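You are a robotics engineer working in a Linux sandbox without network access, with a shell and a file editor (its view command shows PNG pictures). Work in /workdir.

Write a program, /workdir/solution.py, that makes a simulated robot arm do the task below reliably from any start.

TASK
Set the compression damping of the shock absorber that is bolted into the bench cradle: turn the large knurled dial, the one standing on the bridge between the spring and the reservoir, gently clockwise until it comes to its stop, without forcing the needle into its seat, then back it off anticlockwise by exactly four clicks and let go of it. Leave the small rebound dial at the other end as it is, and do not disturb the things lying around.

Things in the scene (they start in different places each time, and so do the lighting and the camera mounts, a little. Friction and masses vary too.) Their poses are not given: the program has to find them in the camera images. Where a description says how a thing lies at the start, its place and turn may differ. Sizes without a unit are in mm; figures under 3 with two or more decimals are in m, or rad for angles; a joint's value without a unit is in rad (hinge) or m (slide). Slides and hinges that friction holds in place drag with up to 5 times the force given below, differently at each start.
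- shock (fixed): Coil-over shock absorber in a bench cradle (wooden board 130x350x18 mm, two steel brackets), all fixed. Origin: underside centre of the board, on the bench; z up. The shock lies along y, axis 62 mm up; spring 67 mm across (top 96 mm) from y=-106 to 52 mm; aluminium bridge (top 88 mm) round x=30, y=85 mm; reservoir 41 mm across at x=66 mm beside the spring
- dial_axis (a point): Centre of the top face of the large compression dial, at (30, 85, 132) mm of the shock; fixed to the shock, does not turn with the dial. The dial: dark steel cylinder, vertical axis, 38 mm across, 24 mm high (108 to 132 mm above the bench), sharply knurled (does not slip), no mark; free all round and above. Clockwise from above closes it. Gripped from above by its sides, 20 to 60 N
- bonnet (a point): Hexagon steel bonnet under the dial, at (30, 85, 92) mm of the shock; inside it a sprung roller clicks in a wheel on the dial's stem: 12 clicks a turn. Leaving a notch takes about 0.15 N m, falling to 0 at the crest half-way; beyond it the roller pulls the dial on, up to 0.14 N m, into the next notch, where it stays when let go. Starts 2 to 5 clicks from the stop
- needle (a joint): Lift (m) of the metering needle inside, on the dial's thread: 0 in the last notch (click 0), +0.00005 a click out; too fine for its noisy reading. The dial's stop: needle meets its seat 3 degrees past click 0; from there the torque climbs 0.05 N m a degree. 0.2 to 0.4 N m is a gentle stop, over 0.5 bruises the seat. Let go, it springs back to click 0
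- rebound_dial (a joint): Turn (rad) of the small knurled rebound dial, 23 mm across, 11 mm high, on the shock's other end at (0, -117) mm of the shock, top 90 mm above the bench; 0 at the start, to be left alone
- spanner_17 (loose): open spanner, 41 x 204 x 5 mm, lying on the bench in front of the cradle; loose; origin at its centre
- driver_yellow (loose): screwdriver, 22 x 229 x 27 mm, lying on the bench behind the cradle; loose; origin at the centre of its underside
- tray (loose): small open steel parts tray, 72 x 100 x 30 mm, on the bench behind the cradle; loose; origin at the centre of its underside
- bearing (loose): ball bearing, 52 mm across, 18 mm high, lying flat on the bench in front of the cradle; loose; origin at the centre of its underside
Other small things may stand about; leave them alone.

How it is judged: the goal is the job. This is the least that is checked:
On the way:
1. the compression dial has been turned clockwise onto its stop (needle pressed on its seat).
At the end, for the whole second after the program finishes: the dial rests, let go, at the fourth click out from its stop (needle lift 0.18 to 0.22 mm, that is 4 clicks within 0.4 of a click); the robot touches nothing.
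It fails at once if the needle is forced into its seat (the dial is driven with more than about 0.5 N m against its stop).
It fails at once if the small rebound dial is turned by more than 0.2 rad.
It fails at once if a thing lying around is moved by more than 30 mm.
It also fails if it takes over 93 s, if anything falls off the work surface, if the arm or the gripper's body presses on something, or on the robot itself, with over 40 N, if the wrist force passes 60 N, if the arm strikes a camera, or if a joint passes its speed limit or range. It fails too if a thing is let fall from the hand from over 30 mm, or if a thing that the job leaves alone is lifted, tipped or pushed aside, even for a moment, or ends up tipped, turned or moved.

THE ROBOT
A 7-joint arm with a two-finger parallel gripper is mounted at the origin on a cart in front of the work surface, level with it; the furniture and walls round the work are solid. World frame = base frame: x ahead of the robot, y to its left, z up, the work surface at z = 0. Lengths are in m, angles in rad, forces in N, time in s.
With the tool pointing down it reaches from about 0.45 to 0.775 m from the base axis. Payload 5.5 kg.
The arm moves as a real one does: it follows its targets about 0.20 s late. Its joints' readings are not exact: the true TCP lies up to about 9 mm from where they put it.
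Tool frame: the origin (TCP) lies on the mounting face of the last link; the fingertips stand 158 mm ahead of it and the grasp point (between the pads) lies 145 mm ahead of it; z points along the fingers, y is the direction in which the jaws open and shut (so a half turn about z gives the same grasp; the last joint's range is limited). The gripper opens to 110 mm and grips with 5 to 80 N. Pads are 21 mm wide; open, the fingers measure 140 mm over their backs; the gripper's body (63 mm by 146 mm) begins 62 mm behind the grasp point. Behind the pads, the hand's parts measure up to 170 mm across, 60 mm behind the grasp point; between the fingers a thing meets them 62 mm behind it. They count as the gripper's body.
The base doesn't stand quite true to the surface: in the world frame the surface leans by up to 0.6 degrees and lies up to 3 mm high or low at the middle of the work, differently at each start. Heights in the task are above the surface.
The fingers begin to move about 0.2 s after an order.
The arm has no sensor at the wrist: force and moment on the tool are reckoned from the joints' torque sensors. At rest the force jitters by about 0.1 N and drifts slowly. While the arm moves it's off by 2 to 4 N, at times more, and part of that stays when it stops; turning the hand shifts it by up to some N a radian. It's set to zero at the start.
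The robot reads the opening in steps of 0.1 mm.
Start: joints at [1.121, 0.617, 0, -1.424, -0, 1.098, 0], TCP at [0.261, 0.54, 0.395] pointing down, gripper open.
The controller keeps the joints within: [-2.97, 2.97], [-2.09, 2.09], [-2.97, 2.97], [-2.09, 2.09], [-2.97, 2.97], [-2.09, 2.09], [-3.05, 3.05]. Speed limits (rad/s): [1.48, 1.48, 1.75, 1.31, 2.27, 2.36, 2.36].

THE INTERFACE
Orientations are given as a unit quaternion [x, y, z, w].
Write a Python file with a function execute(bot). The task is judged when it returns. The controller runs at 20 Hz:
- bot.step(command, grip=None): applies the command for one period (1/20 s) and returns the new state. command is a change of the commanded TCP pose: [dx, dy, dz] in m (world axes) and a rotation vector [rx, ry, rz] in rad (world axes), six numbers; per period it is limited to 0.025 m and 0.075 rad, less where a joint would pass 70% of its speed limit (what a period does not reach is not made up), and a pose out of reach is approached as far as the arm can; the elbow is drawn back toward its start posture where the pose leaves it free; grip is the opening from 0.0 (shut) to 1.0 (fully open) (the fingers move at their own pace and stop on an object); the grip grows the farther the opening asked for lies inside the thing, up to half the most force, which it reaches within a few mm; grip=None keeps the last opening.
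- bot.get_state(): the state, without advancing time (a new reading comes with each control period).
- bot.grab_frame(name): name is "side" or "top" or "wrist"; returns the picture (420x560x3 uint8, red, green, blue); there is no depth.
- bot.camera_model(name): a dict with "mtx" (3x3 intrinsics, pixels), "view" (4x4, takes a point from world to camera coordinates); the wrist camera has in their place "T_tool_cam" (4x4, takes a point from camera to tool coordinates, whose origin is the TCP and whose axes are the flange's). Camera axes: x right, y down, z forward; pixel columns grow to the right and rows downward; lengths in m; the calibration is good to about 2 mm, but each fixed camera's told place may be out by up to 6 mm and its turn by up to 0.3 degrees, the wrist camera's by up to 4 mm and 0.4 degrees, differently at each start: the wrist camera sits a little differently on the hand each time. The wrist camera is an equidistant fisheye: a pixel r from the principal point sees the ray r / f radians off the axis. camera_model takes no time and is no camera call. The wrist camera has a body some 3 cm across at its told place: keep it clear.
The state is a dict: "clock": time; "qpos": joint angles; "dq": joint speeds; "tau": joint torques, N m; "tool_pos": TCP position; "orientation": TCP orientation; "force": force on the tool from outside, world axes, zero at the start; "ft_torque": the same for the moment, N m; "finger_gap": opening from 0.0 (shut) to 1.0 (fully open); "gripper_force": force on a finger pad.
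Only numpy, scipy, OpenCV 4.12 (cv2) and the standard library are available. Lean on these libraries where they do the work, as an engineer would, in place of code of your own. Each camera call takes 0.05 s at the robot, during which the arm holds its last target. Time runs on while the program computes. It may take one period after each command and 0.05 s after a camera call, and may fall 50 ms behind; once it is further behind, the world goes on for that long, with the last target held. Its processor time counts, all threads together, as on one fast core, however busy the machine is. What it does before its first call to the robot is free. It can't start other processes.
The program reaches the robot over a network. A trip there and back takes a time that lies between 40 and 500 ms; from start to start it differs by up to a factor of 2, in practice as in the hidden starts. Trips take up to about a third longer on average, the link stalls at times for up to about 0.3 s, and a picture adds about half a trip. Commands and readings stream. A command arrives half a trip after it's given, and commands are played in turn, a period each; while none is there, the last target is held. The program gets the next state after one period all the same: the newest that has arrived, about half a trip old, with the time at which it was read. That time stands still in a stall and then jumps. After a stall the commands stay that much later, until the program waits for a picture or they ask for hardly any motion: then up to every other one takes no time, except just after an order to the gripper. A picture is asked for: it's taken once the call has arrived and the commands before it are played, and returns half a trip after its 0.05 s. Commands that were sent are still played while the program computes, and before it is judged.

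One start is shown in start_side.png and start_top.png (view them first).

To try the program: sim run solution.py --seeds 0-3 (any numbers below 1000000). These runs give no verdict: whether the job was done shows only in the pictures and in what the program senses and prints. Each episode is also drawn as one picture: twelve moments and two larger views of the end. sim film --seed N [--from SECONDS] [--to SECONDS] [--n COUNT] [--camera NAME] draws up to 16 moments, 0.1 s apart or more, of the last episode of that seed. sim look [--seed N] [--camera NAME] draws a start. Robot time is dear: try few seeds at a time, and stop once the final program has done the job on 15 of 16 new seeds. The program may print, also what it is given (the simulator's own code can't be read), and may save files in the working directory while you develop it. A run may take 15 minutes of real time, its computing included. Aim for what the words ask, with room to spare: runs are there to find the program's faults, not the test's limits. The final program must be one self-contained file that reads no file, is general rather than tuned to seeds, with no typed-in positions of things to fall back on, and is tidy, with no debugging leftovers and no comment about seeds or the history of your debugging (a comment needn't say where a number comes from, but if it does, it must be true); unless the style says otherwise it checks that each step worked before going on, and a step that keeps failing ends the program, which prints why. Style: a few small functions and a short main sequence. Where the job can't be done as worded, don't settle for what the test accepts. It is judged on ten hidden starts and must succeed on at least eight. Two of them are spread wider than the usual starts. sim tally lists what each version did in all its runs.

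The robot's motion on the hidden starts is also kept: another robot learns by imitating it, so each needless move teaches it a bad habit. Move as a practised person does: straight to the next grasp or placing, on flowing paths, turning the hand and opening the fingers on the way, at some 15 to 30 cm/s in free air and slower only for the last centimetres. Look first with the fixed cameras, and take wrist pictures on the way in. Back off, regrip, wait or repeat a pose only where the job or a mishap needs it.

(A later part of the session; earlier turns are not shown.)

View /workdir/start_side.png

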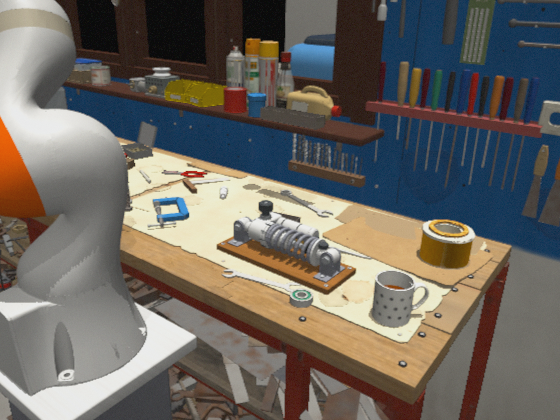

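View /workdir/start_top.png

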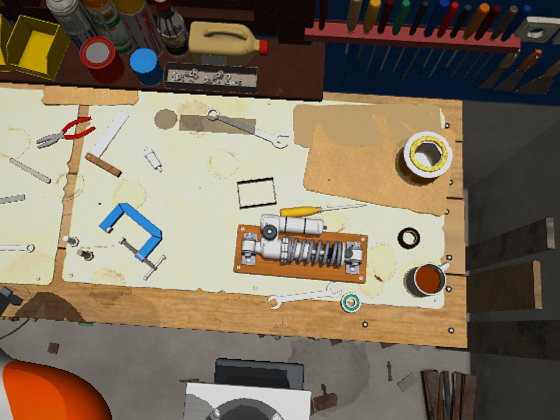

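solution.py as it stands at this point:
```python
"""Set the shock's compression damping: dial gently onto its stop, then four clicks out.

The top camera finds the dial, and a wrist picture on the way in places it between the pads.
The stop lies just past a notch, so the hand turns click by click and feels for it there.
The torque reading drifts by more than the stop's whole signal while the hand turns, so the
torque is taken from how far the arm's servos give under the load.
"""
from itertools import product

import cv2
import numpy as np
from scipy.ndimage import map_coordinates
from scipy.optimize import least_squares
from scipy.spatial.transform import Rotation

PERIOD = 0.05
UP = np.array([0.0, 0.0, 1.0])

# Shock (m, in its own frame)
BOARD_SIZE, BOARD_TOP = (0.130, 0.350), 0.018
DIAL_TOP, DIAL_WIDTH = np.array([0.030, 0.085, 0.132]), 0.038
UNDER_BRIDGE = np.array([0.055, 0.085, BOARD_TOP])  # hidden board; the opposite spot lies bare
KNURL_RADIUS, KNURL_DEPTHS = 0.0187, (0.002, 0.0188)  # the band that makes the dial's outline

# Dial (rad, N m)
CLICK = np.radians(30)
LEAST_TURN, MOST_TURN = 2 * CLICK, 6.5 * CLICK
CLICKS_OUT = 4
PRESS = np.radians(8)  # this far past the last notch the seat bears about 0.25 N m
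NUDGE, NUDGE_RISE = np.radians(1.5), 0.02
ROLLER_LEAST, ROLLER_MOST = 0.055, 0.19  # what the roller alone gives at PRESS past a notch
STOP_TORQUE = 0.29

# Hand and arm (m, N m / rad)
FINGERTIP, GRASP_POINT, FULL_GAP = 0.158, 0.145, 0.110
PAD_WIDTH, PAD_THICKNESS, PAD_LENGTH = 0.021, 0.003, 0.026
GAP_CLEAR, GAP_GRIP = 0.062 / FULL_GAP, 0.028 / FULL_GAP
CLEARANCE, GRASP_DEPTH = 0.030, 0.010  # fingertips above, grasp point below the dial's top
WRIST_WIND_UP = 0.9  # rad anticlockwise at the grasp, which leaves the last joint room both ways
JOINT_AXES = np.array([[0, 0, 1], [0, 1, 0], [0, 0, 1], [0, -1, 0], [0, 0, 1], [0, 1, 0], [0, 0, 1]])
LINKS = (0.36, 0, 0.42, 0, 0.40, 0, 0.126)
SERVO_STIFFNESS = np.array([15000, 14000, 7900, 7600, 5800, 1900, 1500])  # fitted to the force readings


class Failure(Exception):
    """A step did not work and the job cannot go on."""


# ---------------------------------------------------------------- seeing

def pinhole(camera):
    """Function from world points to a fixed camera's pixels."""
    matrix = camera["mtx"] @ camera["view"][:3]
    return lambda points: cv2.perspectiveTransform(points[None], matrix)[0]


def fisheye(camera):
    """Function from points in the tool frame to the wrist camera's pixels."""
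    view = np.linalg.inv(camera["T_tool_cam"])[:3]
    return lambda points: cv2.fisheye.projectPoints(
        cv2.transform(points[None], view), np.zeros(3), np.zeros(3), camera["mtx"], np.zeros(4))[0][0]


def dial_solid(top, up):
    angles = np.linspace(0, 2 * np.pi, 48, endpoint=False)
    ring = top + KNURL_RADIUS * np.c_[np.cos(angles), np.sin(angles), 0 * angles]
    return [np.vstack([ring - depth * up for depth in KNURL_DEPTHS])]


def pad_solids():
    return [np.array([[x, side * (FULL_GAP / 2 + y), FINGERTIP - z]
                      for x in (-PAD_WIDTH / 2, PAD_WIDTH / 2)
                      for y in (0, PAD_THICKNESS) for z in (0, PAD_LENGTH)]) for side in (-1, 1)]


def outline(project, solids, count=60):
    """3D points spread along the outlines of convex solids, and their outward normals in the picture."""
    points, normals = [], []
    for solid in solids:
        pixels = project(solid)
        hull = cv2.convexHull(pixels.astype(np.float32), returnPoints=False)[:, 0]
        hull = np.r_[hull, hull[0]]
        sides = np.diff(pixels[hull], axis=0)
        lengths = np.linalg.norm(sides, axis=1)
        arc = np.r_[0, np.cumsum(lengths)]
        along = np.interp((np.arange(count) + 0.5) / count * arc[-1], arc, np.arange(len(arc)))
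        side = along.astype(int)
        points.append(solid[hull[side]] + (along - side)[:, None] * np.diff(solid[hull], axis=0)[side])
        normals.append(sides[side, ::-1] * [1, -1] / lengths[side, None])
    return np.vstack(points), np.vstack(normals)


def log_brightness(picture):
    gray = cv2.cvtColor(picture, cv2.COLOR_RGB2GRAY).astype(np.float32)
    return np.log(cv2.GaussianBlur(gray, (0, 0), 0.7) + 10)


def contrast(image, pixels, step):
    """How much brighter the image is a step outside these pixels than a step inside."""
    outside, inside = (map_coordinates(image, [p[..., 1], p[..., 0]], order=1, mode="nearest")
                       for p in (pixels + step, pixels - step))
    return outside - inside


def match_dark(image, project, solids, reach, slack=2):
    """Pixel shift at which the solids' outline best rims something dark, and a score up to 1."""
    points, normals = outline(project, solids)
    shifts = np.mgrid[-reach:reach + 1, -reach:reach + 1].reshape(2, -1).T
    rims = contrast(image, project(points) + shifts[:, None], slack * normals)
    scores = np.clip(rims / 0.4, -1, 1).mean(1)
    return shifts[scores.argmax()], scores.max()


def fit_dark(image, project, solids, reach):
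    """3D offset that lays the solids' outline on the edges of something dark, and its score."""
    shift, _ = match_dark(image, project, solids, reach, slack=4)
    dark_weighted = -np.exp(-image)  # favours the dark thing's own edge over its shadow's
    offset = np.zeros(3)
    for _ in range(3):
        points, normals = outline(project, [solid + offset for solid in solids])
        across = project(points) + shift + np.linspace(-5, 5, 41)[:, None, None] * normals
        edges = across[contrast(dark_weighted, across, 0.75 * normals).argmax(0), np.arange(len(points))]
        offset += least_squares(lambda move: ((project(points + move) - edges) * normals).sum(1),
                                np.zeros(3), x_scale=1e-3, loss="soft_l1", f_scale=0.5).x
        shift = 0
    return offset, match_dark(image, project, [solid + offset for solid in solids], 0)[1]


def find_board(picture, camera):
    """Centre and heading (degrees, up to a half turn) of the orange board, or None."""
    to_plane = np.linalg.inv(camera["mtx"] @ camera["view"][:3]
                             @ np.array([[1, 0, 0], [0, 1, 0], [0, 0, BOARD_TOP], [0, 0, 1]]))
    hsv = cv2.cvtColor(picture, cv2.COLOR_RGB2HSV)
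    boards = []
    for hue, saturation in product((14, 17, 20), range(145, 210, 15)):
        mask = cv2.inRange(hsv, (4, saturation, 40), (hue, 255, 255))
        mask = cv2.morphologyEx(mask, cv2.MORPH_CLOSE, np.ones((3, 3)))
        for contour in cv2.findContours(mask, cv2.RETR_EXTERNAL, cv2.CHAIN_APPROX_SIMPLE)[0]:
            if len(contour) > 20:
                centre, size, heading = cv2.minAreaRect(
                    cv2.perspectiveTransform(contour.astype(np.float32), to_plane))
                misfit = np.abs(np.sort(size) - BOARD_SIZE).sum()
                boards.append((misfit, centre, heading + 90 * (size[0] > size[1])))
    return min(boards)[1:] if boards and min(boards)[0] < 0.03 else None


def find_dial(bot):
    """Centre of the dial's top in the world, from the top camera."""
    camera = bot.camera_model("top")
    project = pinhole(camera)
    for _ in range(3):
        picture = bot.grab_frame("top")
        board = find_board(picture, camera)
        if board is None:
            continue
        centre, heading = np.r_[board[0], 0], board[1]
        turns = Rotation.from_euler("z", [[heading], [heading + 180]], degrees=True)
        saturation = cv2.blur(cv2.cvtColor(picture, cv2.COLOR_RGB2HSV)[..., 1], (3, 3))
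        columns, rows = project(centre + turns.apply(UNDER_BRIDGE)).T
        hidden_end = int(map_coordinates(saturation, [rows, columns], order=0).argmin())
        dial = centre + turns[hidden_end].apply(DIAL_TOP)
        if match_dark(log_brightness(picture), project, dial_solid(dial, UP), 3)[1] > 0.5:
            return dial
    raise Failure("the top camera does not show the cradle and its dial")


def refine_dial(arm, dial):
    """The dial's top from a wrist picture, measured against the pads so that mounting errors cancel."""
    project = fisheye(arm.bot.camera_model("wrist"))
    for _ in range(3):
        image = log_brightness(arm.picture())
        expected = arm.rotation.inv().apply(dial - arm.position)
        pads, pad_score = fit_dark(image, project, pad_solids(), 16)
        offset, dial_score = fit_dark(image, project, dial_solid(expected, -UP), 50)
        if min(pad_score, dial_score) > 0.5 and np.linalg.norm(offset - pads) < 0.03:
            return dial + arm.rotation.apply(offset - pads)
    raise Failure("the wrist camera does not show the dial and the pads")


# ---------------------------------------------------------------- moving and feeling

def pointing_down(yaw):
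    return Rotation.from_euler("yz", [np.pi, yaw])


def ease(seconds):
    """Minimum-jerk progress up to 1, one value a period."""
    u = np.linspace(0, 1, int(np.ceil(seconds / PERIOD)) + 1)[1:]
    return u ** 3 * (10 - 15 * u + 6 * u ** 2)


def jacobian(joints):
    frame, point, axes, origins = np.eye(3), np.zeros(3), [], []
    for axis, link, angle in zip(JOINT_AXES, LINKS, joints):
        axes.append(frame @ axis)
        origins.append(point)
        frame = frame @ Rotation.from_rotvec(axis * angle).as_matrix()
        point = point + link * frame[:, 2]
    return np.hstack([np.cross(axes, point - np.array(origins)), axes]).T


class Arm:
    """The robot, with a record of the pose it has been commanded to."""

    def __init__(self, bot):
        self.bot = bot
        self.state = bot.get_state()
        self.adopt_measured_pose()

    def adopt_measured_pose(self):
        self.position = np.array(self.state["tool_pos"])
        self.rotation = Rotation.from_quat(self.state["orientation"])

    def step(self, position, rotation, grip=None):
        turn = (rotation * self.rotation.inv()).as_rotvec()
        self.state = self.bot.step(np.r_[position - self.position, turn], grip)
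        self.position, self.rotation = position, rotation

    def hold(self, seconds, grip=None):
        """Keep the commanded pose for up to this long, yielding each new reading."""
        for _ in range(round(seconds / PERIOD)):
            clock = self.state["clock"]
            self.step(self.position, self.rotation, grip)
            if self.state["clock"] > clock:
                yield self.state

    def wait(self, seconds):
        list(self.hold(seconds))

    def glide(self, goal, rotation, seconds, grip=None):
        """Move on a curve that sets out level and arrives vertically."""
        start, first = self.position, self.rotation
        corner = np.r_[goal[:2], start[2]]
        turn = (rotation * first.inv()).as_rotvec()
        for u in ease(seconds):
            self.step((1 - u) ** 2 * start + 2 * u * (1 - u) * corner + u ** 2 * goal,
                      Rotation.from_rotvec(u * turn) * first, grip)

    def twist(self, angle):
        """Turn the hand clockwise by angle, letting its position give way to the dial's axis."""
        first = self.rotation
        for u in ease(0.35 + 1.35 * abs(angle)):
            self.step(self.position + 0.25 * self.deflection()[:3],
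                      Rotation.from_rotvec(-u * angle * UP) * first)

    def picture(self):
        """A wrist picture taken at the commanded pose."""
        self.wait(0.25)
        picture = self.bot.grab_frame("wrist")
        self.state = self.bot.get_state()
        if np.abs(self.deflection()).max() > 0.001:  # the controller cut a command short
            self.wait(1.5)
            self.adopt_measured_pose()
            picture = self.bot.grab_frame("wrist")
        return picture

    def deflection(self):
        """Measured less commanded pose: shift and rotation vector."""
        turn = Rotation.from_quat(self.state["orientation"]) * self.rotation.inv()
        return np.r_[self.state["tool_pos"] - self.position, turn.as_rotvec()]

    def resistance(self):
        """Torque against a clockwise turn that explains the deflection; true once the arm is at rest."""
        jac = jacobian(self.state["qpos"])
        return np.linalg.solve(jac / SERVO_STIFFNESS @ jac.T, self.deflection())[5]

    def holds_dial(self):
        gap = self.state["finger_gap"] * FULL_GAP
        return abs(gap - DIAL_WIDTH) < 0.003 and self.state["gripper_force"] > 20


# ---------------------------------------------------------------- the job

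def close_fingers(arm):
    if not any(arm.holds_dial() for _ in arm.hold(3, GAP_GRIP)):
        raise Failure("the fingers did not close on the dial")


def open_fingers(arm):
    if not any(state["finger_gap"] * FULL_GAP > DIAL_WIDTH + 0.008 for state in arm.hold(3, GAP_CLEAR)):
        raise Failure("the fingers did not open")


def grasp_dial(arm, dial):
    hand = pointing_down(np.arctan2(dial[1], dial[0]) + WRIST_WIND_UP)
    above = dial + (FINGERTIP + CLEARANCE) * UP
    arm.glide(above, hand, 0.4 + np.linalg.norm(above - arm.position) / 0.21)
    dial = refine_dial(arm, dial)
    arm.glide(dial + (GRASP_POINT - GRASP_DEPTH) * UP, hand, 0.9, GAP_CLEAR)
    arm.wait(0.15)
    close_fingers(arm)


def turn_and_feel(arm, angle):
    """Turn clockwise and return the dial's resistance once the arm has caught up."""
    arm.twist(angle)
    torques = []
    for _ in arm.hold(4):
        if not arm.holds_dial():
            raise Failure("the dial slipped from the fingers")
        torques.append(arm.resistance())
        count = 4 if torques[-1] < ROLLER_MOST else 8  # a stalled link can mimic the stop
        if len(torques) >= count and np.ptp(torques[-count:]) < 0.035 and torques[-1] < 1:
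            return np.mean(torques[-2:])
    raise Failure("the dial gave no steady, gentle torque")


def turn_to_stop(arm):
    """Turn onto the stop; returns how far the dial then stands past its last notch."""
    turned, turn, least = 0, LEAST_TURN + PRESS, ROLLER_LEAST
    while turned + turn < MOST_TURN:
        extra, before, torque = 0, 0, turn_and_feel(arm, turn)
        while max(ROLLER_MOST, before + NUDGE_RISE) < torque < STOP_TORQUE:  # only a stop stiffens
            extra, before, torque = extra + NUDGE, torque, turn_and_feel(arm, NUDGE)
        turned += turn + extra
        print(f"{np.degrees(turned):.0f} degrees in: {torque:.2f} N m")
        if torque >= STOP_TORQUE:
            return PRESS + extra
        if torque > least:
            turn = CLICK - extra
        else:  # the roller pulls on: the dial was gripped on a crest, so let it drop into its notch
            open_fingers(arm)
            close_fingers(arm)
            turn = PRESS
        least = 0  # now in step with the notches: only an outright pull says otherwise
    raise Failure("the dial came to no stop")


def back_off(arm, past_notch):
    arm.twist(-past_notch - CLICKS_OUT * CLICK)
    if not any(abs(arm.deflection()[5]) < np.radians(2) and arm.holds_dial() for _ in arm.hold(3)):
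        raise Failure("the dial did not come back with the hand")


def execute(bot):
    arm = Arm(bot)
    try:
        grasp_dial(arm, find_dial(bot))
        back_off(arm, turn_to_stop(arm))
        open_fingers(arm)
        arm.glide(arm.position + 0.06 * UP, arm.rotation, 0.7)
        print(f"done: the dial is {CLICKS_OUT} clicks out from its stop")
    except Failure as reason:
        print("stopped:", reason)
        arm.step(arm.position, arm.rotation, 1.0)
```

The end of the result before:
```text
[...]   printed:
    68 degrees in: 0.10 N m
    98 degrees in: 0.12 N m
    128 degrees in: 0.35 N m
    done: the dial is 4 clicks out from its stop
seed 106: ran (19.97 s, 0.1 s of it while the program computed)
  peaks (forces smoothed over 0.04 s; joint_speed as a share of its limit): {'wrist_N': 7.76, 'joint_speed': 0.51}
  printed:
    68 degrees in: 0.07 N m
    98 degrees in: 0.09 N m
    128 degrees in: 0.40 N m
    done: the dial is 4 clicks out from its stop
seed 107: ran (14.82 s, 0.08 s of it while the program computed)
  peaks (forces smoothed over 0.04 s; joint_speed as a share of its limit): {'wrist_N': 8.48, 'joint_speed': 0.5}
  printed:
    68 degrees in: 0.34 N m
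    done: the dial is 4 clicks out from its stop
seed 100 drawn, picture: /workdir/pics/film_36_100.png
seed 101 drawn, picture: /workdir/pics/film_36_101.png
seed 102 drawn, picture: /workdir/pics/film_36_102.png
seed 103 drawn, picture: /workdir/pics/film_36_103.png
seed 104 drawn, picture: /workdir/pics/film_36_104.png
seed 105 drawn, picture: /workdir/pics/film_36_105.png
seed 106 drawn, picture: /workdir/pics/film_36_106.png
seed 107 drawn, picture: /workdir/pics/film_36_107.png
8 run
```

```bash
cd /workdir; cat > t2.py <<'E'
import pickle,glob,itertools
from solution import *
np.set_printoptions(precision=1,suppress=True,linewidth=200)
for f in sorted(glob.glob('d/r_*')):
    d=pickle.load(open(f,'rb')); n,im,cam,s=d['pics'][1]; pr=fisheye(cam); R=Rotation.from_quat(s['orientation'])
    top=[l for l in d['log'] if l['gripper_force']>0][0]['p']-[0,0,.135]; I=log_brightness(im); gu=R.inv().apply(top-s['tool_pos'])+fit_dark(I,pr,pad_solids(),16)[0]
    bad=0
    for e in itertools.product((-.014,0,.014),(-.014,0,.014),(-.02,-.012,0,.012,.02)):
        o,sc=fit_dark(I,pr,dial_solid(gu+e,-UP),50)
        if np.abs(o+e).max()>.001: bad+=1; print(f,np.array(e)*1e3,(o+e)*1e3,round(float(sc),2),match_dark(I,pr,dial_solid(gu+e,-UP),50,4))
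    print(f,bad)
E
python3 t2.py
```

```text
d/r_1.2859.pkl [-14. -14. -20.] [ -3.5   0.5 -17.4] 0.54 (array([-34,  23]), np.float32(0.62378925))
d/r_1.2859.pkl [-14. -14.  20.] [ 0.4 -0.   1.2] 0.84 (array([-27,  30]), np.float32(0.48209956))
d/r_1.2859.pkl [-14.   0. -20.] [ -3.5   0.5 -17.6] 0.54 (array([-2, 22]), np.float32(0.6201503))
d/r_1.2859.pkl [-14.  14. -20.] [ -3.7   0.4 -18.9] 0.54 (array([31, 21]), np.float32(0.6041032))
d/r_1.2859.pkl [  0. -14.  20.] [ 3.   0.  12.7] 0.3 (array([-26,   5]), np.float32(0.47477219))
d/r_1.2859.pkl [ 0.  0. 20.] [ 3.7 -0.1 15.3] 0.3 (array([0, 5]), np.float32(0.49457484))
d/r_1.2859.pkl [ 0. 14. 20.] [ 4.  -0.  16.9] 0.32 (array([26,  5]), np.float32(0.48356825))
d/r_1.2859.pkl [ 14. -14.  20.] [ 4.7 -0.  19.7] 0.32 (array([-24, -20]), np.float32(0.4476207))
d/r_1.2859.pkl [14.  0. 20.] [ 4.7 -0.  19.9] 0.32 (array([  1, -20]), np.float32(0.46271572))
d/r_1.2859.pkl [14. 14. 20.] [ 6.  -0.5 25.1] 0.28 (array([ 27, -20]), np.float32(0.4670793))
d/r_1.2859.pkl 10
d/r_1.3018.pkl [-14. -14. -20.] [ -7.7  -1.9 -15.8] 0.48 (array([-27,   8]), np.float32(0.58149415))
d/r_1.3018.pkl [-14.   0. -20.] [ -5.9  -1.8 -12.5] 0.46 (array([6, 8]), np.float32(0.6150809))
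d/r_1.3018.pkl [-14.  14. -20.] [-13.3  -2.3 -25. ] 0.42 (array([40,  7]), np.float32(0.6448279))
d/r_1.3018.pkl [ 14. -14.  20.] [ 7.1  0.7 26.8] 0.35 (array([-26, -19]), np.float32(0.5175517))
d/r_1.3018.pkl [14.  0. 20.] [ 9.6  0.1 35.5] 0.32 (array([  0, -19]), np.float32(0.5221997))
d/r_1.3018.pkl [14. 14. 20.] [10.8 -0.2 40.1] 0.31 (array([ 25, -19]), np.float32(0.51754344))
d/r_1.3018.pkl 6
d/r_1.3197.pkl [-14.  14. -20.] [-1.6  0.6 -3. ] 0.93 (array([25, 11]), np.float32(0.5142871))
d/r_1.3197.pkl [ 14. -14.  20.] [ 7.5  0.4 27.7] 0.34 (array([-26, -18]), np.float32(0.5144765))
d/r_1.3197.pkl [14.  0. 20.] [ 9.4 -0.6 33.6] 0.3 (array([  0, -19]), np.float32(0.5261185))
d/r_1.3197.pkl [14. 14. 20.] [ 7.6  0.4 28. ] 0.34 (array([ 25, -19]), np.float32(0.52912414))
d/r_1.3197.pkl 4
d/r_1.3239.pkl [-14.   0. -20.] [-4.  -1.2 -8.2] 0.55 (array([4, 9]), np.float32(0.5384977))
d/r_1.3239.pkl [-14.  14. -20.] [ -7.1  -1.4 -13.7] 0.44 (array([37,  8]), np.float32(0.5411292))
d/r_1.3239.pkl [ 14. -14.  20.] [10.1  0.5 39. ] 0.3 (array([-26, -20]), np.float32(0.4839381))
d/r_1.3239.pkl [14.  0. 20.] [ 9.7  1.6 37.1] 0.3 (array([ -4, -17]), np.float32(0.49564))
d/r_1.3239.pkl [14. 14. 20.] [ 9.9  1.4 37.8] 0.3 (array([ 21, -17]), np.float32(0.5139118))
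d/r_1.3239.pkl 5
d/r_1.3268.pkl [-14.   0. -20.] [-2.1 -0.9 -5.2] 0.78 (array([ 6, 11]), np.float32(0.5090648))
d/r_1.3268.pkl [ 14. -14.  20.] [12.5 -0.4 44.9] 0.31 (array([-25, -20]), np.float32(0.54746664))
d/r_1.3268.pkl [14.  0. 20.] [12.6 -0.4 45.2] 0.31 (array([  0, -20]), np.float32(0.54735935))
d/r_1.3268.pkl [14. 14. 20.] [12.8 -0.3 46. ] 0.31 (array([ 26, -20]), np.float32(0.53550935))
d/r_1.3268.pkl 4
d/r_1.3387.pkl [ 14. -14.  20.] [11.5  0.6 41.2] 0.32 (array([-25, -19]), np.float32(0.5217261))
d/r_1.3387.pkl [14.  0. 20.] [11.1  0.5 40.2] 0.32 (array([  0, -19]), np.float32(0.5230547))
d/r_1.3387.pkl [14. 14. 20.] [12.   1.  42.2] 0.33 (array([ 23, -18]), np.float32(0.5146636))
d/r_1.3387.pkl 3
```

```bash
cd /workdir; python3 - <<'E'
s=open('solution.py').read()
def rep(a,b):
    global s
    assert s.count(a)==1,a
    s=s.replace(a,b)
a=s.index("    for _ in range(3):\n        image = log_brightness(arm.picture())"); b=s.index('    raise Failure("the wrist camera')
s=s[:a]+'''    for height in (0, 0.012, -0.012):
        image = log_brightness(arm.picture())
        guess = dial + height * UP
        expected = arm.rotation.inv().apply(guess - arm.position)
        pads, pad_score = fit_dark(image, project, pad_solids(), 16)
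        offset, dial_score = fit_dark(image, project, dial_solid(expected, -UP), 50)
        if min(pad_score, dial_score) > 0.6 and np.linalg.norm(offset - pads) < 0.03:
            return guess + arm.rotation.apply(offset - pads)
'''+s[b:]
open('solution.py','w').write(s)
E
sim run solution.py --seeds 200-207 | grep -v drawn
```

```text
seed 200: ran (14.33 s, 0.1 s of it while the program computed)
  peaks (forces smoothed over 0.04 s; joint_speed as a share of its limit): {'wrist_N': 10.16, 'joint_speed': 0.48}
  printed:
    68 degrees in: 0.47 N m
    done: the dial is 4 clicks out from its stop
seed 201: ran (21.42 s, 0.09 s of it while the program computed)
  peaks (forces smoothed over 0.04 s; joint_speed as a share of its limit): {'wrist_N': 9.91, 'joint_speed': 0.49}
  printed:
    68 degrees in: -0.05 N m
    76 degrees in: 0.10 N m
    106 degrees in: 0.10 N m
    136 degrees in: 0.35 N m
    done: the dial is 4 clicks out from its stop
seed 202: ran (14.83 s, 0.09 s of it while the program computed)
  peaks (forces smoothed over 0.04 s; joint_speed as a share of its limit): {'wrist_N': 10.51, 'joint_speed': 0.5}
  printed:
    68 degrees in: 0.36 N m
    done: the dial is 4 clicks out from its stop
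seed 203: ran (18.98 s, 0.1 s of it while the program computed)
  peaks (forces smoothed over 0.04 s; joint_speed as a share of its limit): {'wrist_N': 7.88, 'joint_speed': 0.5}
  printed:
    68 degrees in: 0.11 N m
    98 degrees in: 0.11 N m
    128 degrees in: 0.34 N m
    done: the dial is 4 clicks out from its stop
seed 204: ran (16.78 s, 0.06 s of it while the program computed)
  peaks (forces smoothed over 0.04 s; joint_speed as a share of its limit): {'wrist_N': 9.22, 'joint_speed': 0.47}
  printed:
    68 degrees in: 0.10 N m
    98 degrees in: 0.41 N m
    done: the dial is 4 clicks out from its stop
seed 205: ran (14.67 s, 0.08 s of it while the program computed)
  peaks (forces smoothed over 0.04 s; joint_speed as a share of its limit): {'wrist_N': 12.8, 'joint_speed': 0.49}
  printed:
    68 degrees in: 0.35 N m
    done: the dial is 4 clicks out from its stop
seed 206: ran (18.83 s, 0.09 s of it while the program computed)
  peaks (forces smoothed over 0.04 s; joint_speed as a share of its limit): {'wrist_N': 7.91, 'joint_speed': 0.48}
  printed:
    68 degrees in: 0.07 N m
    98 degrees in: 0.09 N m
    128 degrees in: 0.39 N m
    done: the dial is 4 clicks out from its stop
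seed 207: ran (16.82 s, 0.07 s of it while the program computed)
  peaks (forces smoothed over 0.04 s; joint_speed as a share of its limit): {'wrist_N': 11.6, 'joint_speed': 0.49}
  printed:
    68 degrees in: 0.12 N m
    98 degrees in: 0.34 N m
    done: the dial is 4 clicks out from its stop
8 run
```

```bash
cd /workdir; sed -i 's|^PRESS = .*|PRESS = np.radians(7)  # this far past the last notch the seat bears about 0.2 N m|; s|^NUDGE, NUDGE_RISE = .*|NUDGE, NUDGE_RISE = np.radians(1.25), 0.015|; s|0.055, 0.19  #|0.06, 0.17  #|' solution.py; sed -n 20,35p solution.py; sim run solution.py --seeds 300-307 | grep -v drawn
```

```text
BOARD_SIZE, BOARD_TOP = (0.130, 0.350), 0.018
DIAL_TOP, DIAL_WIDTH = np.array([0.030, 0.085, 0.132]), 0.038
UNDER_BRIDGE = np.array([0.055, 0.085, BOARD_TOP])  # hidden board; the opposite spot lies bare
KNURL_RADIUS, KNURL_DEPTHS = 0.0187, (0.002, 0.0188)  # the band that makes the dial's outline

# Dial (rad, N m)
CLICK = np.radians(30)
LEAST_TURN, MOST_TURN = 2 * CLICK, 6.5 * CLICK
CLICKS_OUT = 4
PRESS = np.radians(7)  # this far past the last notch the seat bears about 0.2 N m
NUDGE, NUDGE_RISE = np.radians(1.25), 0.015
ROLLER_LEAST, ROLLER_MOST = 0.06, 0.17  # what the roller alone gives at PRESS past a notch
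STOP_TORQUE = 0.29

# Hand and arm (m, N m / rad)
FINGERTIP, GRASP_POINT, FULL_GAP = 0.158, 0.145, 0.110
seed 300: ran (17.17 s, 0.12 s of it while the program computed)
  peaks (forces smoothed over 0.04 s; joint_speed as a share of its limit): {'wrist_N': 11.11, 'joint_speed': 0.51}
  printed:
    67 degrees in: 0.11 N m
    97 degrees in: 0.32 N m
    done: the dial is 4 clicks out from its stop
seed 301: ran (16.58 s, 0.11 s of it while the program computed)
  peaks (forces smoothed over 0.04 s; joint_speed as a share of its limit): {'wrist_N': 10.27, 'joint_speed': 0.49}
  printed:
    67 degrees in: 0.13 N m
    97 degrees in: 0.30 N m
    done: the dial is 4 clicks out from its stop
seed 302: ran (16.91 s, 0.1 s of it while the program computed)
  peaks (forces smoothed over 0.04 s; joint_speed as a share of its limit): {'wrist_N': 13.93, 'joint_speed': 0.5}
  printed:
    67 degrees in: 0.13 N m
    97 degrees in: 0.34 N m
    done: the dial is 4 clicks out from its stop
seed 303: ran (20.48 s, 0.1 s of it while the program computed)
  peaks (forces smoothed over 0.04 s; joint_speed as a share of its limit): {'wrist_N': 6.55, 'joint_speed': 0.5}
  printed:
    67 degrees in: 0.13 N m
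    97 degrees in: 0.13 N m
    128 degrees in: 0.34 N m
    done: the dial is 4 clicks out from its stop
seed 304: ran (14.47 s, 0.09 s of it while the program computed)
  peaks (forces smoothed over 0.04 s; joint_speed as a share of its limit): {'wrist_N': 11.68, 'joint_speed': 0.49}
  printed:
    67 degrees in: 0.34 N m
    done: the dial is 4 clicks out from its stop
seed 305: ran (16.29 s, 0.07 s of it while the program computed)
  peaks (forces smoothed over 0.04 s; joint_speed as a share of its limit): {'wrist_N': 12.38, 'joint_speed': 0.47}
  printed:
    67 degrees in: 0.09 N m
    97 degrees in: 0.34 N m
    done: the dial is 4 clicks out from its stop
seed 306: ran (16.62 s, 0.06 s of it while the program computed)
  peaks (forces smoothed over 0.04 s; joint_speed as a share of its limit): {'wrist_N': 9.83, 'joint_speed': 0.5}
  printed:
    67 degrees in: 0.12 N m
    97 degrees in: 0.32 N m
    done: the dial is 4 clicks out from its stop
seed 307: ran (18.72 s, 0.06 s of it while the program computed)
  peaks (forces smoothed over 0.04 s; joint_speed as a share of its limit): {'wrist_N': 8.66, 'joint_speed': 0.48}
  printed:
    67 degrees in: 0.11 N m
    97 degrees in: 0.13 N m
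    127 degrees in: 0.32 N m
    done: the dial is 4 clicks out from its stop
8 run
```

```bash
cd /workdir; sim run solution.py --seeds 308-315 | grep -v drawn; sim tally | tail -4; ls pics | grep _3[01][0-9]; python3 - <<'E'
import cv2,glob,numpy as np
T=[]
for s in range(300,316):
    im=cv2.imread(glob.glob('pics/film_*_%d.png'%s)[0]); c=cv2.resize(im[675+170:675+330,230:390],None,fx=2.8,fy=2.8,interpolation=cv2.INTER_CUBIC)
    c=(255*(c/255)**.6).astype(np.uint8); cv2.putText(c,str(s),(5,25),0,.8,(0,0,255),2); T.append(c)
cv2.imwrite('w.png',np.vstack([np.hstack(T[i:i+4]) for i in range(0,16,4)]))
E
cat solution.py
```

View /workdir/w.png

```text
seed 308: ran (16.27 s, 0.1 s of it while the program computed)
  peaks (forces smoothed over 0.04 s; joint_speed as a share of its limit): {'wrist_N': 11.54, 'joint_speed': 0.47}
  printed:
    67 degrees in: 0.11 N m
    97 degrees in: 0.32 N m
    done: the dial is 4 clicks out from its stop
seed 309: ran (18.62 s, 0.1 s of it while the program computed)
  peaks (forces smoothed over 0.04 s; joint_speed as a share of its limit): {'wrist_N': 7.41, 'joint_speed': 0.49}
  printed:
    67 degrees in: 0.13 N m
    97 degrees in: 0.14 N m
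    127 degrees in: 0.34 N m
    done: the dial is 4 clicks out from its stop
seed 310: ran (17.78 s, 0.1 s of it while the program computed)
  peaks (forces smoothed over 0.04 s; joint_speed as a share of its limit): {'wrist_N': 11.35, 'joint_speed': 0.46}
  printed:
    67 degrees in: 0.14 N m
    98 degrees in: 0.33 N m
    done: the dial is 4 clicks out from its stop
seed 311: ran (16.56 s, 0.09 s of it while the program computed)
  peaks (forces smoothed over 0.04 s; joint_speed as a share of its limit): {'wrist_N': 10.08, 'joint_speed': 0.48}
  printed:
    67 degrees in: 0.12 N m
    97 degrees in: 0.31 N m
    done: the dial is 4 clicks out from its stop
seed 312: ran (22.46 s, 0.09 s of it while the program computed)
  peaks (forces smoothed over 0.04 s; joint_speed as a share of its limit): {'wrist_N': 5.82, 'joint_speed': 0.49}
  printed:
    67 degrees in: 0.13 N m
    97 degrees in: 0.12 N m
    127 degrees in: 0.13 N m
    158 degrees in: 0.36 N m
    done: the dial is 4 clicks out from its stop
seed 313: ran (14.7 s, 0.09 s of it while the program computed)
  peaks (forces smoothed over 0.04 s; joint_speed as a share of its limit): {'wrist_N': 9.47, 'joint_speed': 0.5}
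  printed:
    67 degrees in: 0.36 N m
    done: the dial is 4 clicks out from its stop
seed 314: ran (14.2 s, 0.09 s of it while the program computed)
  peaks (forces smoothed over 0.04 s; joint_speed as a share of its limit): {'wrist_N': 13.47, 'joint_speed': 0.48}
  printed:
    67 degrees in: 0.36 N m
    done: the dial is 4 clicks out from its stop
seed 315: ran (20.97 s, 0.08 s of it while the program computed)
  peaks (forces smoothed over 0.04 s; joint_speed as a share of its limit): {'wrist_N': 9.96, 'joint_speed': 0.5}
  printed:
    67 degrees in: 0.12 N m
    97 degrees in: 0.11 N m
    127 degrees in: 0.11 N m
    157 degrees in: 0.33 N m
    done: the dial is 4 clicks out from its stop
8 run
version 6, dbg.py: 6 runs, on seeds 7,9-13; peak wrist force 13 N, highest fall 0 mm, largest shift of a thing to be left alone 0 mm
version 7, solution.py: 8 runs, on seeds 100-107; peak wrist force 13 N, highest fall 0 mm, largest shift of a thing to be left alone 0 mm
version 8, solution.py: 8 runs, on seeds 200-207; peak wrist force 13 N, highest fall 0 mm, largest shift of a thing to be left alone 0 mm
version 9, solution.py as it stands: 16 runs, on seeds 300-315; peak wrist force 14 N, highest fall 0 mm, largest shift of a thing to be left alone 0 mm
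film_52_300.png
film_52_301.png
film_52_302.png
film_52_303.png
film_52_304.png
film_52_305.png
film_52_306.png
film_52_307.png
film_60_308.png
film_60_309.png
film_60_310.png
film_60_311.png
film_60_312.png
film_60_313.png
film_60_314.png
film_60_315.png
"""Set the shock's compression damping: dial gently onto its stop, then four clicks out.

The top camera finds the dial, and a wrist picture on the way in places it between the pads.
The stop lies just past a notch, so the hand turns click by click and feels for it there.
The torque reading drifts by more than the stop's whole signal while the hand turns, so the
torque is taken from how far the arm's servos give under the load.
"""
from itertools import product

import cv2
import numpy as np
from scipy.ndimage import map_coordinates
from scipy.optimize import least_squares
from scipy.spatial.transform import Rotation

PERIOD = 0.05
UP = np.array([0.0, 0.0, 1.0])

# Shock (m, in its own frame)
BOARD_SIZE, BOARD_TOP = (0.130, 0.350), 0.018
DIAL_TOP, DIAL_WIDTH = np.array([0.030, 0.085, 0.132]), 0.038
UNDER_BRIDGE = np.array([0.055, 0.085, BOARD_TOP])  # hidden board; the opposite spot lies bare
KNURL_RADIUS, KNURL_DEPTHS = 0.0187, (0.002, 0.0188)  # the band that makes the dial's outline

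# Dial (rad, N m)
CLICK = np.radians(30)
LEAST_TURN, MOST_TURN = 2 * CLICK, 6.5 * CLICK
CLICKS_OUT = 4
PRESS = np.radians(7)  # this far past the last notch the seat bears about 0.2 N m
NUDGE, NUDGE_RISE = np.radians(1.25), 0.015
ROLLER_LEAST, ROLLER_MOST = 0.06, 0.17  # what the roller alone gives at PRESS past a notch
STOP_TORQUE = 0.29

# Hand and arm (m, N m / rad)
FINGERTIP, GRASP_POINT, FULL_GAP = 0.158, 0.145, 0.110
PAD_WIDTH, PAD_THICKNESS, PAD_LENGTH = 0.021, 0.003, 0.026
GAP_CLEAR, GAP_GRIP = 0.062 / FULL_GAP, 0.028 / FULL_GAP
CLEARANCE, GRASP_DEPTH = 0.030, 0.010  # fingertips above, grasp point below the dial's top
WRIST_WIND_UP = 0.9  # rad anticlockwise at the grasp, which leaves the last joint room both ways
JOINT_AXES = np.array([[0, 0, 1], [0, 1, 0], [0, 0, 1], [0, -1, 0], [0, 0, 1], [0, 1, 0], [0, 0, 1]])
LINKS = (0.36, 0, 0.42, 0, 0.40, 0, 0.126)
SERVO_STIFFNESS = np.array([15000, 14000, 7900, 7600, 5800, 1900, 1500])  # fitted to the force readings


class Failure(Exception):
    """A step did not work and the job cannot go on."""


# ---------------------------------------------------------------- seeing

def pinhole(camera):
    """Function from world points to a fixed camera's pixels."""
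    matrix = camera["mtx"] @ camera["view"][:3]
    return lambda points: cv2.perspectiveTransform(points[None], matrix)[0]


def fisheye(camera):
    """Function from points in the tool frame to the wrist camera's pixels."""
    view = np.linalg.inv(camera["T_tool_cam"])[:3]
    return lambda points: cv2.fisheye.projectPoints(
        cv2.transform(points[None], view), np.zeros(3), np.zeros(3), camera["mtx"], np.zeros(4))[0][0]


def dial_solid(top, up):
    angles = np.linspace(0, 2 * np.pi, 48, endpoint=False)
    ring = top + KNURL_RADIUS * np.c_[np.cos(angles), np.sin(angles), 0 * angles]
    return [np.vstack([ring - depth * up for depth in KNURL_DEPTHS])]


def pad_solids():
    return [np.array([[x, side * (FULL_GAP / 2 + y), FINGERTIP - z]
                      for x in (-PAD_WIDTH / 2, PAD_WIDTH / 2)
                      for y in (0, PAD_THICKNESS) for z in (0, PAD_LENGTH)]) for side in (-1, 1)]


def outline(project, solids, count=60):
    """3D points spread along the outlines of convex solids, and their outward normals in the picture."""
    points, normals = [], []
    for solid in solids:
        pixels = project(solid)
        hull = cv2.convexHull(pixels.astype(np.float32), returnPoints=False)[:, 0]
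        hull = np.r_[hull, hull[0]]
        sides = np.diff(pixels[hull], axis=0)
        lengths = np.linalg.norm(sides, axis=1)
        arc = np.r_[0, np.cumsum(lengths)]
        along = np.interp((np.arange(count) + 0.5) / count * arc[-1], arc, np.arange(len(arc)))
        side = along.astype(int)
        points.append(solid[hull[side]] + (along - side)[:, None] * np.diff(solid[hull], axis=0)[side])
        normals.append(sides[side, ::-1] * [1, -1] / lengths[side, None])
    return np.vstack(points), np.vstack(normals)


def log_brightness(picture):
    gray = cv2.cvtColor(picture, cv2.COLOR_RGB2GRAY).astype(np.float32)
    return np.log(cv2.GaussianBlur(gray, (0, 0), 0.7) + 10)


def contrast(image, pixels, step):
    """How much brighter the image is a step outside these pixels than a step inside."""
    outside, inside = (map_coordinates(image, [p[..., 1], p[..., 0]], order=1, mode="nearest")
                       for p in (pixels + step, pixels - step))
    return outside - inside


def match_dark(image, project, solids, reach, slack=2):
    """Pixel shift at which the solids' outline best rims something dark, and a score up to 1."""
    points, normals = outline(project, solids)
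    shifts = np.mgrid[-reach:reach + 1, -reach:reach + 1].reshape(2, -1).T
    rims = contrast(image, project(points) + shifts[:, None], slack * normals)
    scores = np.clip(rims / 0.4, -1, 1).mean(1)
    return shifts[scores.argmax()], scores.max()


def fit_dark(image, project, solids, reach):
    """3D offset that lays the solids' outline on the edges of something dark, and its score."""
    shift, _ = match_dark(image, project, solids, reach, slack=4)
    dark_weighted = -np.exp(-image)  # favours the dark thing's own edge over its shadow's
    offset = np.zeros(3)
    for _ in range(3):
        points, normals = outline(project, [solid + offset for solid in solids])
        across = project(points) + shift + np.linspace(-5, 5, 41)[:, None, None] * normals
        edges = across[contrast(dark_weighted, across, 0.75 * normals).argmax(0), np.arange(len(points))]
        offset += least_squares(lambda move: ((project(points + move) - edges) * normals).sum(1),
                                np.zeros(3), x_scale=1e-3, loss="soft_l1", f_scale=0.5).x
        shift = 0
    return offset, match_dark(image, project, [solid + offset for solid in solids], 0)[1]


def find_board(picture, camera):
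    """Centre and heading (degrees, up to a half turn) of the orange board, or None."""
    to_plane = np.linalg.inv(camera["mtx"] @ camera["view"][:3]
                             @ np.array([[1, 0, 0], [0, 1, 0], [0, 0, BOARD_TOP], [0, 0, 1]]))
    hsv = cv2.cvtColor(picture, cv2.COLOR_RGB2HSV)
    boards = []
    for hue, saturation in product((14, 17, 20), range(145, 210, 15)):
        mask = cv2.inRange(hsv, (4, saturation, 40), (hue, 255, 255))
        mask = cv2.morphologyEx(mask, cv2.MORPH_CLOSE, np.ones((3, 3)))
        for contour in cv2.findContours(mask, cv2.RETR_EXTERNAL, cv2.CHAIN_APPROX_SIMPLE)[0]:
            if len(contour) > 20:
                centre, size, heading = cv2.minAreaRect(
                    cv2.perspectiveTransform(contour.astype(np.float32), to_plane))
                misfit = np.abs(np.sort(size) - BOARD_SIZE).sum()
                boards.append((misfit, centre, heading + 90 * (size[0] > size[1])))
    return min(boards)[1:] if boards and min(boards)[0] < 0.03 else None


def find_dial(bot):
    """Centre of the dial's top in the world, from the top camera."""
    camera = bot.camera_model("top")
    project = pinhole(camera)
    for _ in range(3):
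        picture = bot.grab_frame("top")
        board = find_board(picture, camera)
        if board is None:
            continue
        centre, heading = np.r_[board[0], 0], board[1]
        turns = Rotation.from_euler("z", [[heading], [heading + 180]], degrees=True)
        saturation = cv2.blur(cv2.cvtColor(picture, cv2.COLOR_RGB2HSV)[..., 1], (3, 3))
        columns, rows = project(centre + turns.apply(UNDER_BRIDGE)).T
        hidden_end = int(map_coordinates(saturation, [rows, columns], order=0).argmin())
        dial = centre + turns[hidden_end].apply(DIAL_TOP)
        if match_dark(log_brightness(picture), project, dial_solid(dial, UP), 3)[1] > 0.5:
            return dial
    raise Failure("the top camera does not show the cradle and its dial")


def refine_dial(arm, dial):
    """The dial's top from a wrist picture, measured against the pads so that mounting errors cancel."""
    project = fisheye(arm.bot.camera_model("wrist"))
    for height in (0, 0.012, -0.012):
        image = log_brightness(arm.picture())
        guess = dial + height * UP
        expected = arm.rotation.inv().apply(guess - arm.position)
        pads, pad_score = fit_dark(image, project, pad_solids(), 16)
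        offset, dial_score = fit_dark(image, project, dial_solid(expected, -UP), 50)
        if min(pad_score, dial_score) > 0.6 and np.linalg.norm(offset - pads) < 0.03:
            return guess + arm.rotation.apply(offset - pads)
    raise Failure("the wrist camera does not show the dial and the pads")


# ---------------------------------------------------------------- moving and feeling

def pointing_down(yaw):
    return Rotation.from_euler("yz", [np.pi, yaw])


def ease(seconds):
    """Minimum-jerk progress up to 1, one value a period."""
    u = np.linspace(0, 1, int(np.ceil(seconds / PERIOD)) + 1)[1:]
    return u ** 3 * (10 - 15 * u + 6 * u ** 2)


def jacobian(joints):
    frame, point, axes, origins = np.eye(3), np.zeros(3), [], []
    for axis, link, angle in zip(JOINT_AXES, LINKS, joints):
        axes.append(frame @ axis)
        origins.append(point)
        frame = frame @ Rotation.from_rotvec(axis * angle).as_matrix()
        point = point + link * frame[:, 2]
    return np.hstack([np.cross(axes, point - np.array(origins)), axes]).T


class Arm:
    """The robot, with a record of the pose it has been commanded to."""

    def __init__(self, bot):
        self.bot = bot
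        self.state = bot.get_state()
        self.adopt_measured_pose()

    def adopt_measured_pose(self):
        self.position = np.array(self.state["tool_pos"])
        self.rotation = Rotation.from_quat(self.state["orientation"])

    def step(self, position, rotation, grip=None):
        turn = (rotation * self.rotation.inv()).as_rotvec()
        self.state = self.bot.step(np.r_[position - self.position, turn], grip)
        self.position, self.rotation = position, rotation

    def hold(self, seconds, grip=None):
        """Keep the commanded pose for up to this long, yielding each new reading."""
        for _ in range(round(seconds / PERIOD)):
            clock = self.state["clock"]
            self.step(self.position, self.rotation, grip)
            if self.state["clock"] > clock:
                yield self.state

    def wait(self, seconds):
        list(self.hold(seconds))

    def glide(self, goal, rotation, seconds, grip=None):
        """Move on a curve that sets out level and arrives vertically."""
        start, first = self.position, self.rotation
        corner = np.r_[goal[:2], start[2]]
        turn = (rotation * first.inv()).as_rotvec()
        for u in ease(seconds):
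            self.step((1 - u) ** 2 * start + 2 * u * (1 - u) * corner + u ** 2 * goal,
                      Rotation.from_rotvec(u * turn) * first, grip)

    def twist(self, angle):
        """Turn the hand clockwise by angle, letting its position give way to the dial's axis."""
        first = self.rotation
        for u in ease(0.35 + 1.35 * abs(angle)):
            self.step(self.position + 0.25 * self.deflection()[:3],
                      Rotation.from_rotvec(-u * angle * UP) * first)

    def picture(self):
        """A wrist picture taken at the commanded pose."""
        self.wait(0.25)
        picture = self.bot.grab_frame("wrist")
        self.state = self.bot.get_state()
        if np.abs(self.deflection()).max() > 0.001:  # the controller cut a command short
            self.wait(1.5)
            self.adopt_measured_pose()
            picture = self.bot.grab_frame("wrist")
        return picture

    def deflection(self):
        """Measured less commanded pose: shift and rotation vector."""
        turn = Rotation.from_quat(self.state["orientation"]) * self.rotation.inv()
        return np.r_[self.state["tool_pos"] - self.position, turn.as_rotvec()]

    def resistance(self):
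        """Torque against a clockwise turn that explains the deflection; true once the arm is at rest."""
        jac = jacobian(self.state["qpos"])
        return np.linalg.solve(jac / SERVO_STIFFNESS @ jac.T, self.deflection())[5]

    def holds_dial(self):
        gap = self.state["finger_gap"] * FULL_GAP
        return abs(gap - DIAL_WIDTH) < 0.003 and self.state["gripper_force"] > 20


# ---------------------------------------------------------------- the job

def close_fingers(arm):
    if not any(arm.holds_dial() for _ in arm.hold(3, GAP_GRIP)):
        raise Failure("the fingers did not close on the dial")


def open_fingers(arm):
    if not any(state["finger_gap"] * FULL_GAP > DIAL_WIDTH + 0.008 for state in arm.hold(3, GAP_CLEAR)):
        raise Failure("the fingers did not open")


def grasp_dial(arm, dial):
    hand = pointing_down(np.arctan2(dial[1], dial[0]) + WRIST_WIND_UP)
    above = dial + (FINGERTIP + CLEARANCE) * UP
    arm.glide(above, hand, 0.4 + np.linalg.norm(above - arm.position) / 0.21)
    dial = refine_dial(arm, dial)
    arm.glide(dial + (GRASP_POINT - GRASP_DEPTH) * UP, hand, 0.9, GAP_CLEAR)
    arm.wait(0.15)
    close_fingers(arm)


def turn_and_feel(arm, angle):
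    """Turn clockwise and return the dial's resistance once the arm has caught up."""
    arm.twist(angle)
    torques = []
    for _ in arm.hold(4):
        if not arm.holds_dial():
            raise Failure("the dial slipped from the fingers")
        torques.append(arm.resistance())
        count = 4 if torques[-1] < ROLLER_MOST else 8  # a stalled link can mimic the stop
        if len(torques) >= count and np.ptp(torques[-count:]) < 0.035 and torques[-1] < 1:
            return np.mean(torques[-2:])
    raise Failure("the dial gave no steady, gentle torque")


def turn_to_stop(arm):
    """Turn onto the stop; returns how far the dial then stands past its last notch."""
    turned, turn, least = 0, LEAST_TURN + PRESS, ROLLER_LEAST
    while turned + turn < MOST_TURN:
        extra, before, torque = 0, 0, turn_and_feel(arm, turn)
        while max(ROLLER_MOST, before + NUDGE_RISE) < torque < STOP_TORQUE:  # only a stop stiffens
            extra, before, torque = extra + NUDGE, torque, turn_and_feel(arm, NUDGE)
        turned += turn + extra
        print(f"{np.degrees(turned):.0f} degrees in: {torque:.2f} N m")
        if torque >= STOP_TORQUE:
            return PRESS + extra
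        if torque > least:
            turn = CLICK - extra
        else:  # the roller pulls on: the dial was gripped on a crest, so let it drop into its notch
            open_fingers(arm)
            close_fingers(arm)
            turn = PRESS
        least = 0  # now in step with the notches: only an outright pull says otherwise
    raise Failure("the dial came to no stop")


def back_off(arm, past_notch):
    arm.twist(-past_notch - CLICKS_OUT * CLICK)
    if not any(abs(arm.deflection()[5]) < np.radians(2) and arm.holds_dial() for _ in arm.hold(3)):
        raise Failure("the dial did not come back with the hand")


def execute(bot):
    arm = Arm(bot)
    try:
        grasp_dial(arm, find_dial(bot))
        back_off(arm, turn_to_stop(arm))
        open_fingers(arm)
        arm.glide(arm.position + 0.06 * UP, arm.rotation, 0.7)
        print(f"done: the dial is {CLICKS_OUT} clicks out from its stop")
    except Failure as reason:
        print("stopped:", reason)
        arm.step(arm.position, arm.rotation, 1.0)
```

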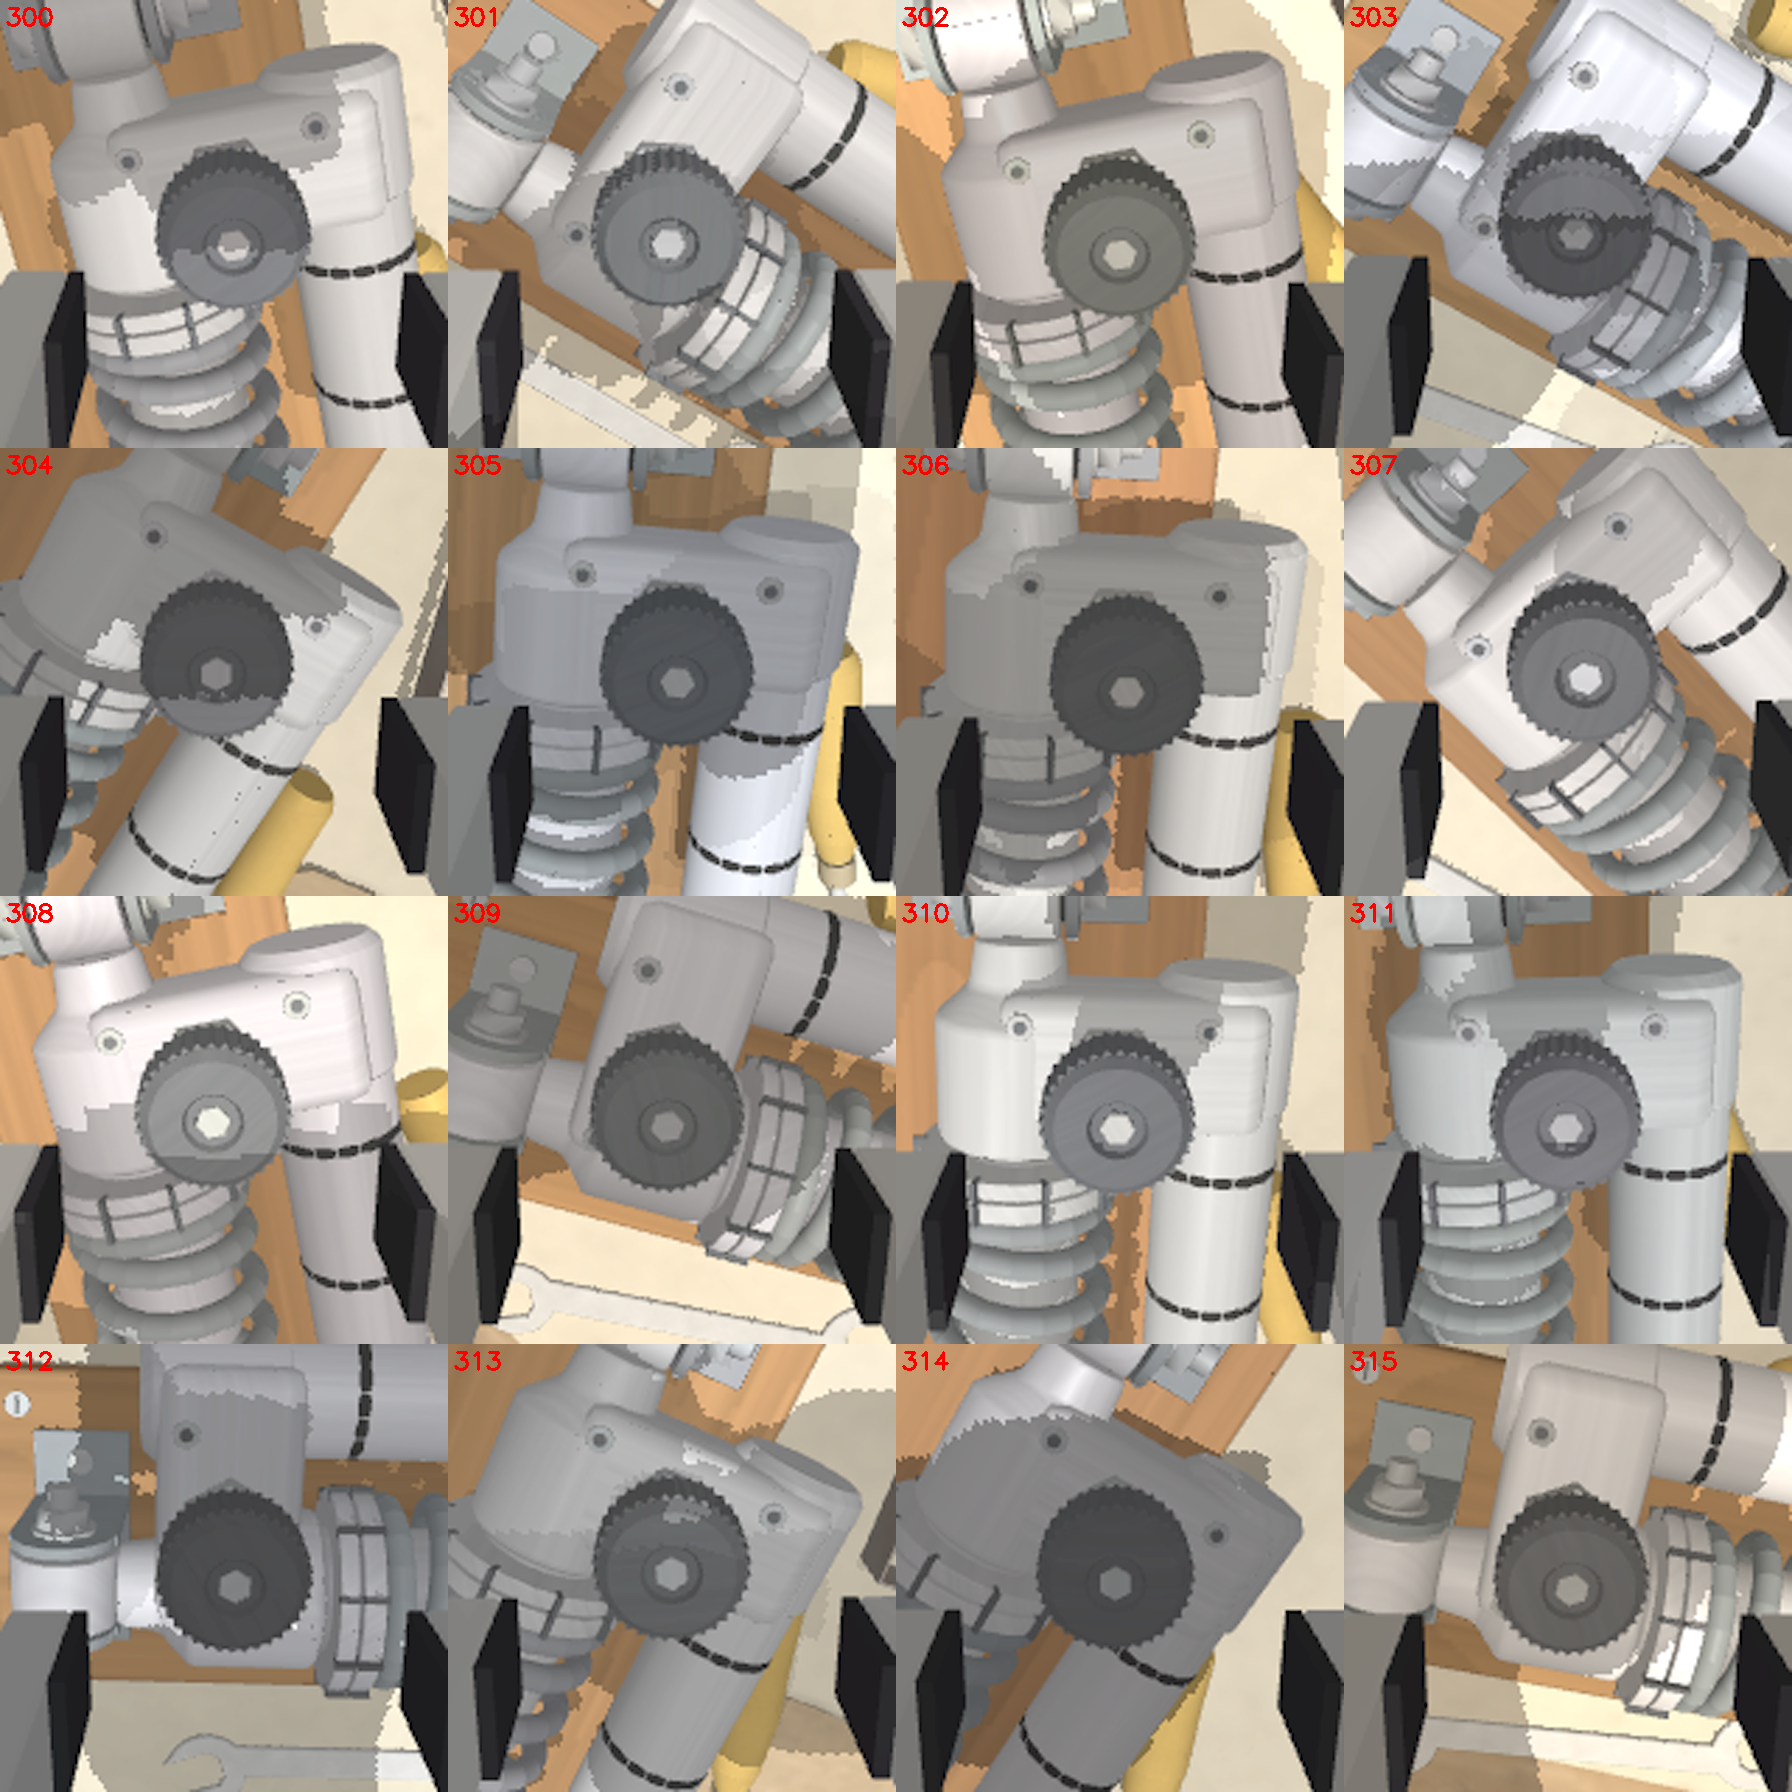

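```bash
cd /workdir; sim run solution.py --seeds 13,100 | grep -v drawn; sim tally | tail -1; rm -rf d __pycache__ a.py b.py c.py h.py t.py t2.py v.py v2.py e1.py e2.py base.py vis.py kin.py plot.py cap.py wrap.py dbg.py p.png s.png t.png w.png; ls
```

```text
seed 13: ran (16.68 s, 0.09 s of it while the program computed)
  peaks (forces smoothed over 0.04 s; joint_speed as a share of its limit): {'wrist_N': 7.75, 'joint_speed': 0.47}
  printed:
    67 degrees in: -0.01 N m
    74 degrees in: 0.29 N m
    done: the dial is 4 clicks out from its stop
seed 100: ran (20.68 s, 0.07 s of it while the program computed)
  peaks (forces smoothed over 0.04 s; joint_speed as a share of its limit): {'wrist_N': 8.08, 'joint_speed': 0.49}
  printed:
    67 degrees in: -0.03 N m
    74 degrees in: 0.12 N m
    105 degrees in: 0.34 N m
    done: the dial is 4 clicks out from its stop
2 run
version 9, solution.py as it stands: 18 runs, on seeds 13,100,300-315; peak wrist force 14 N, highest fall 0 mm, largest shift of a thing to be left alone 0 mm
pics
solution.py
start_side.png
start_top.png
```

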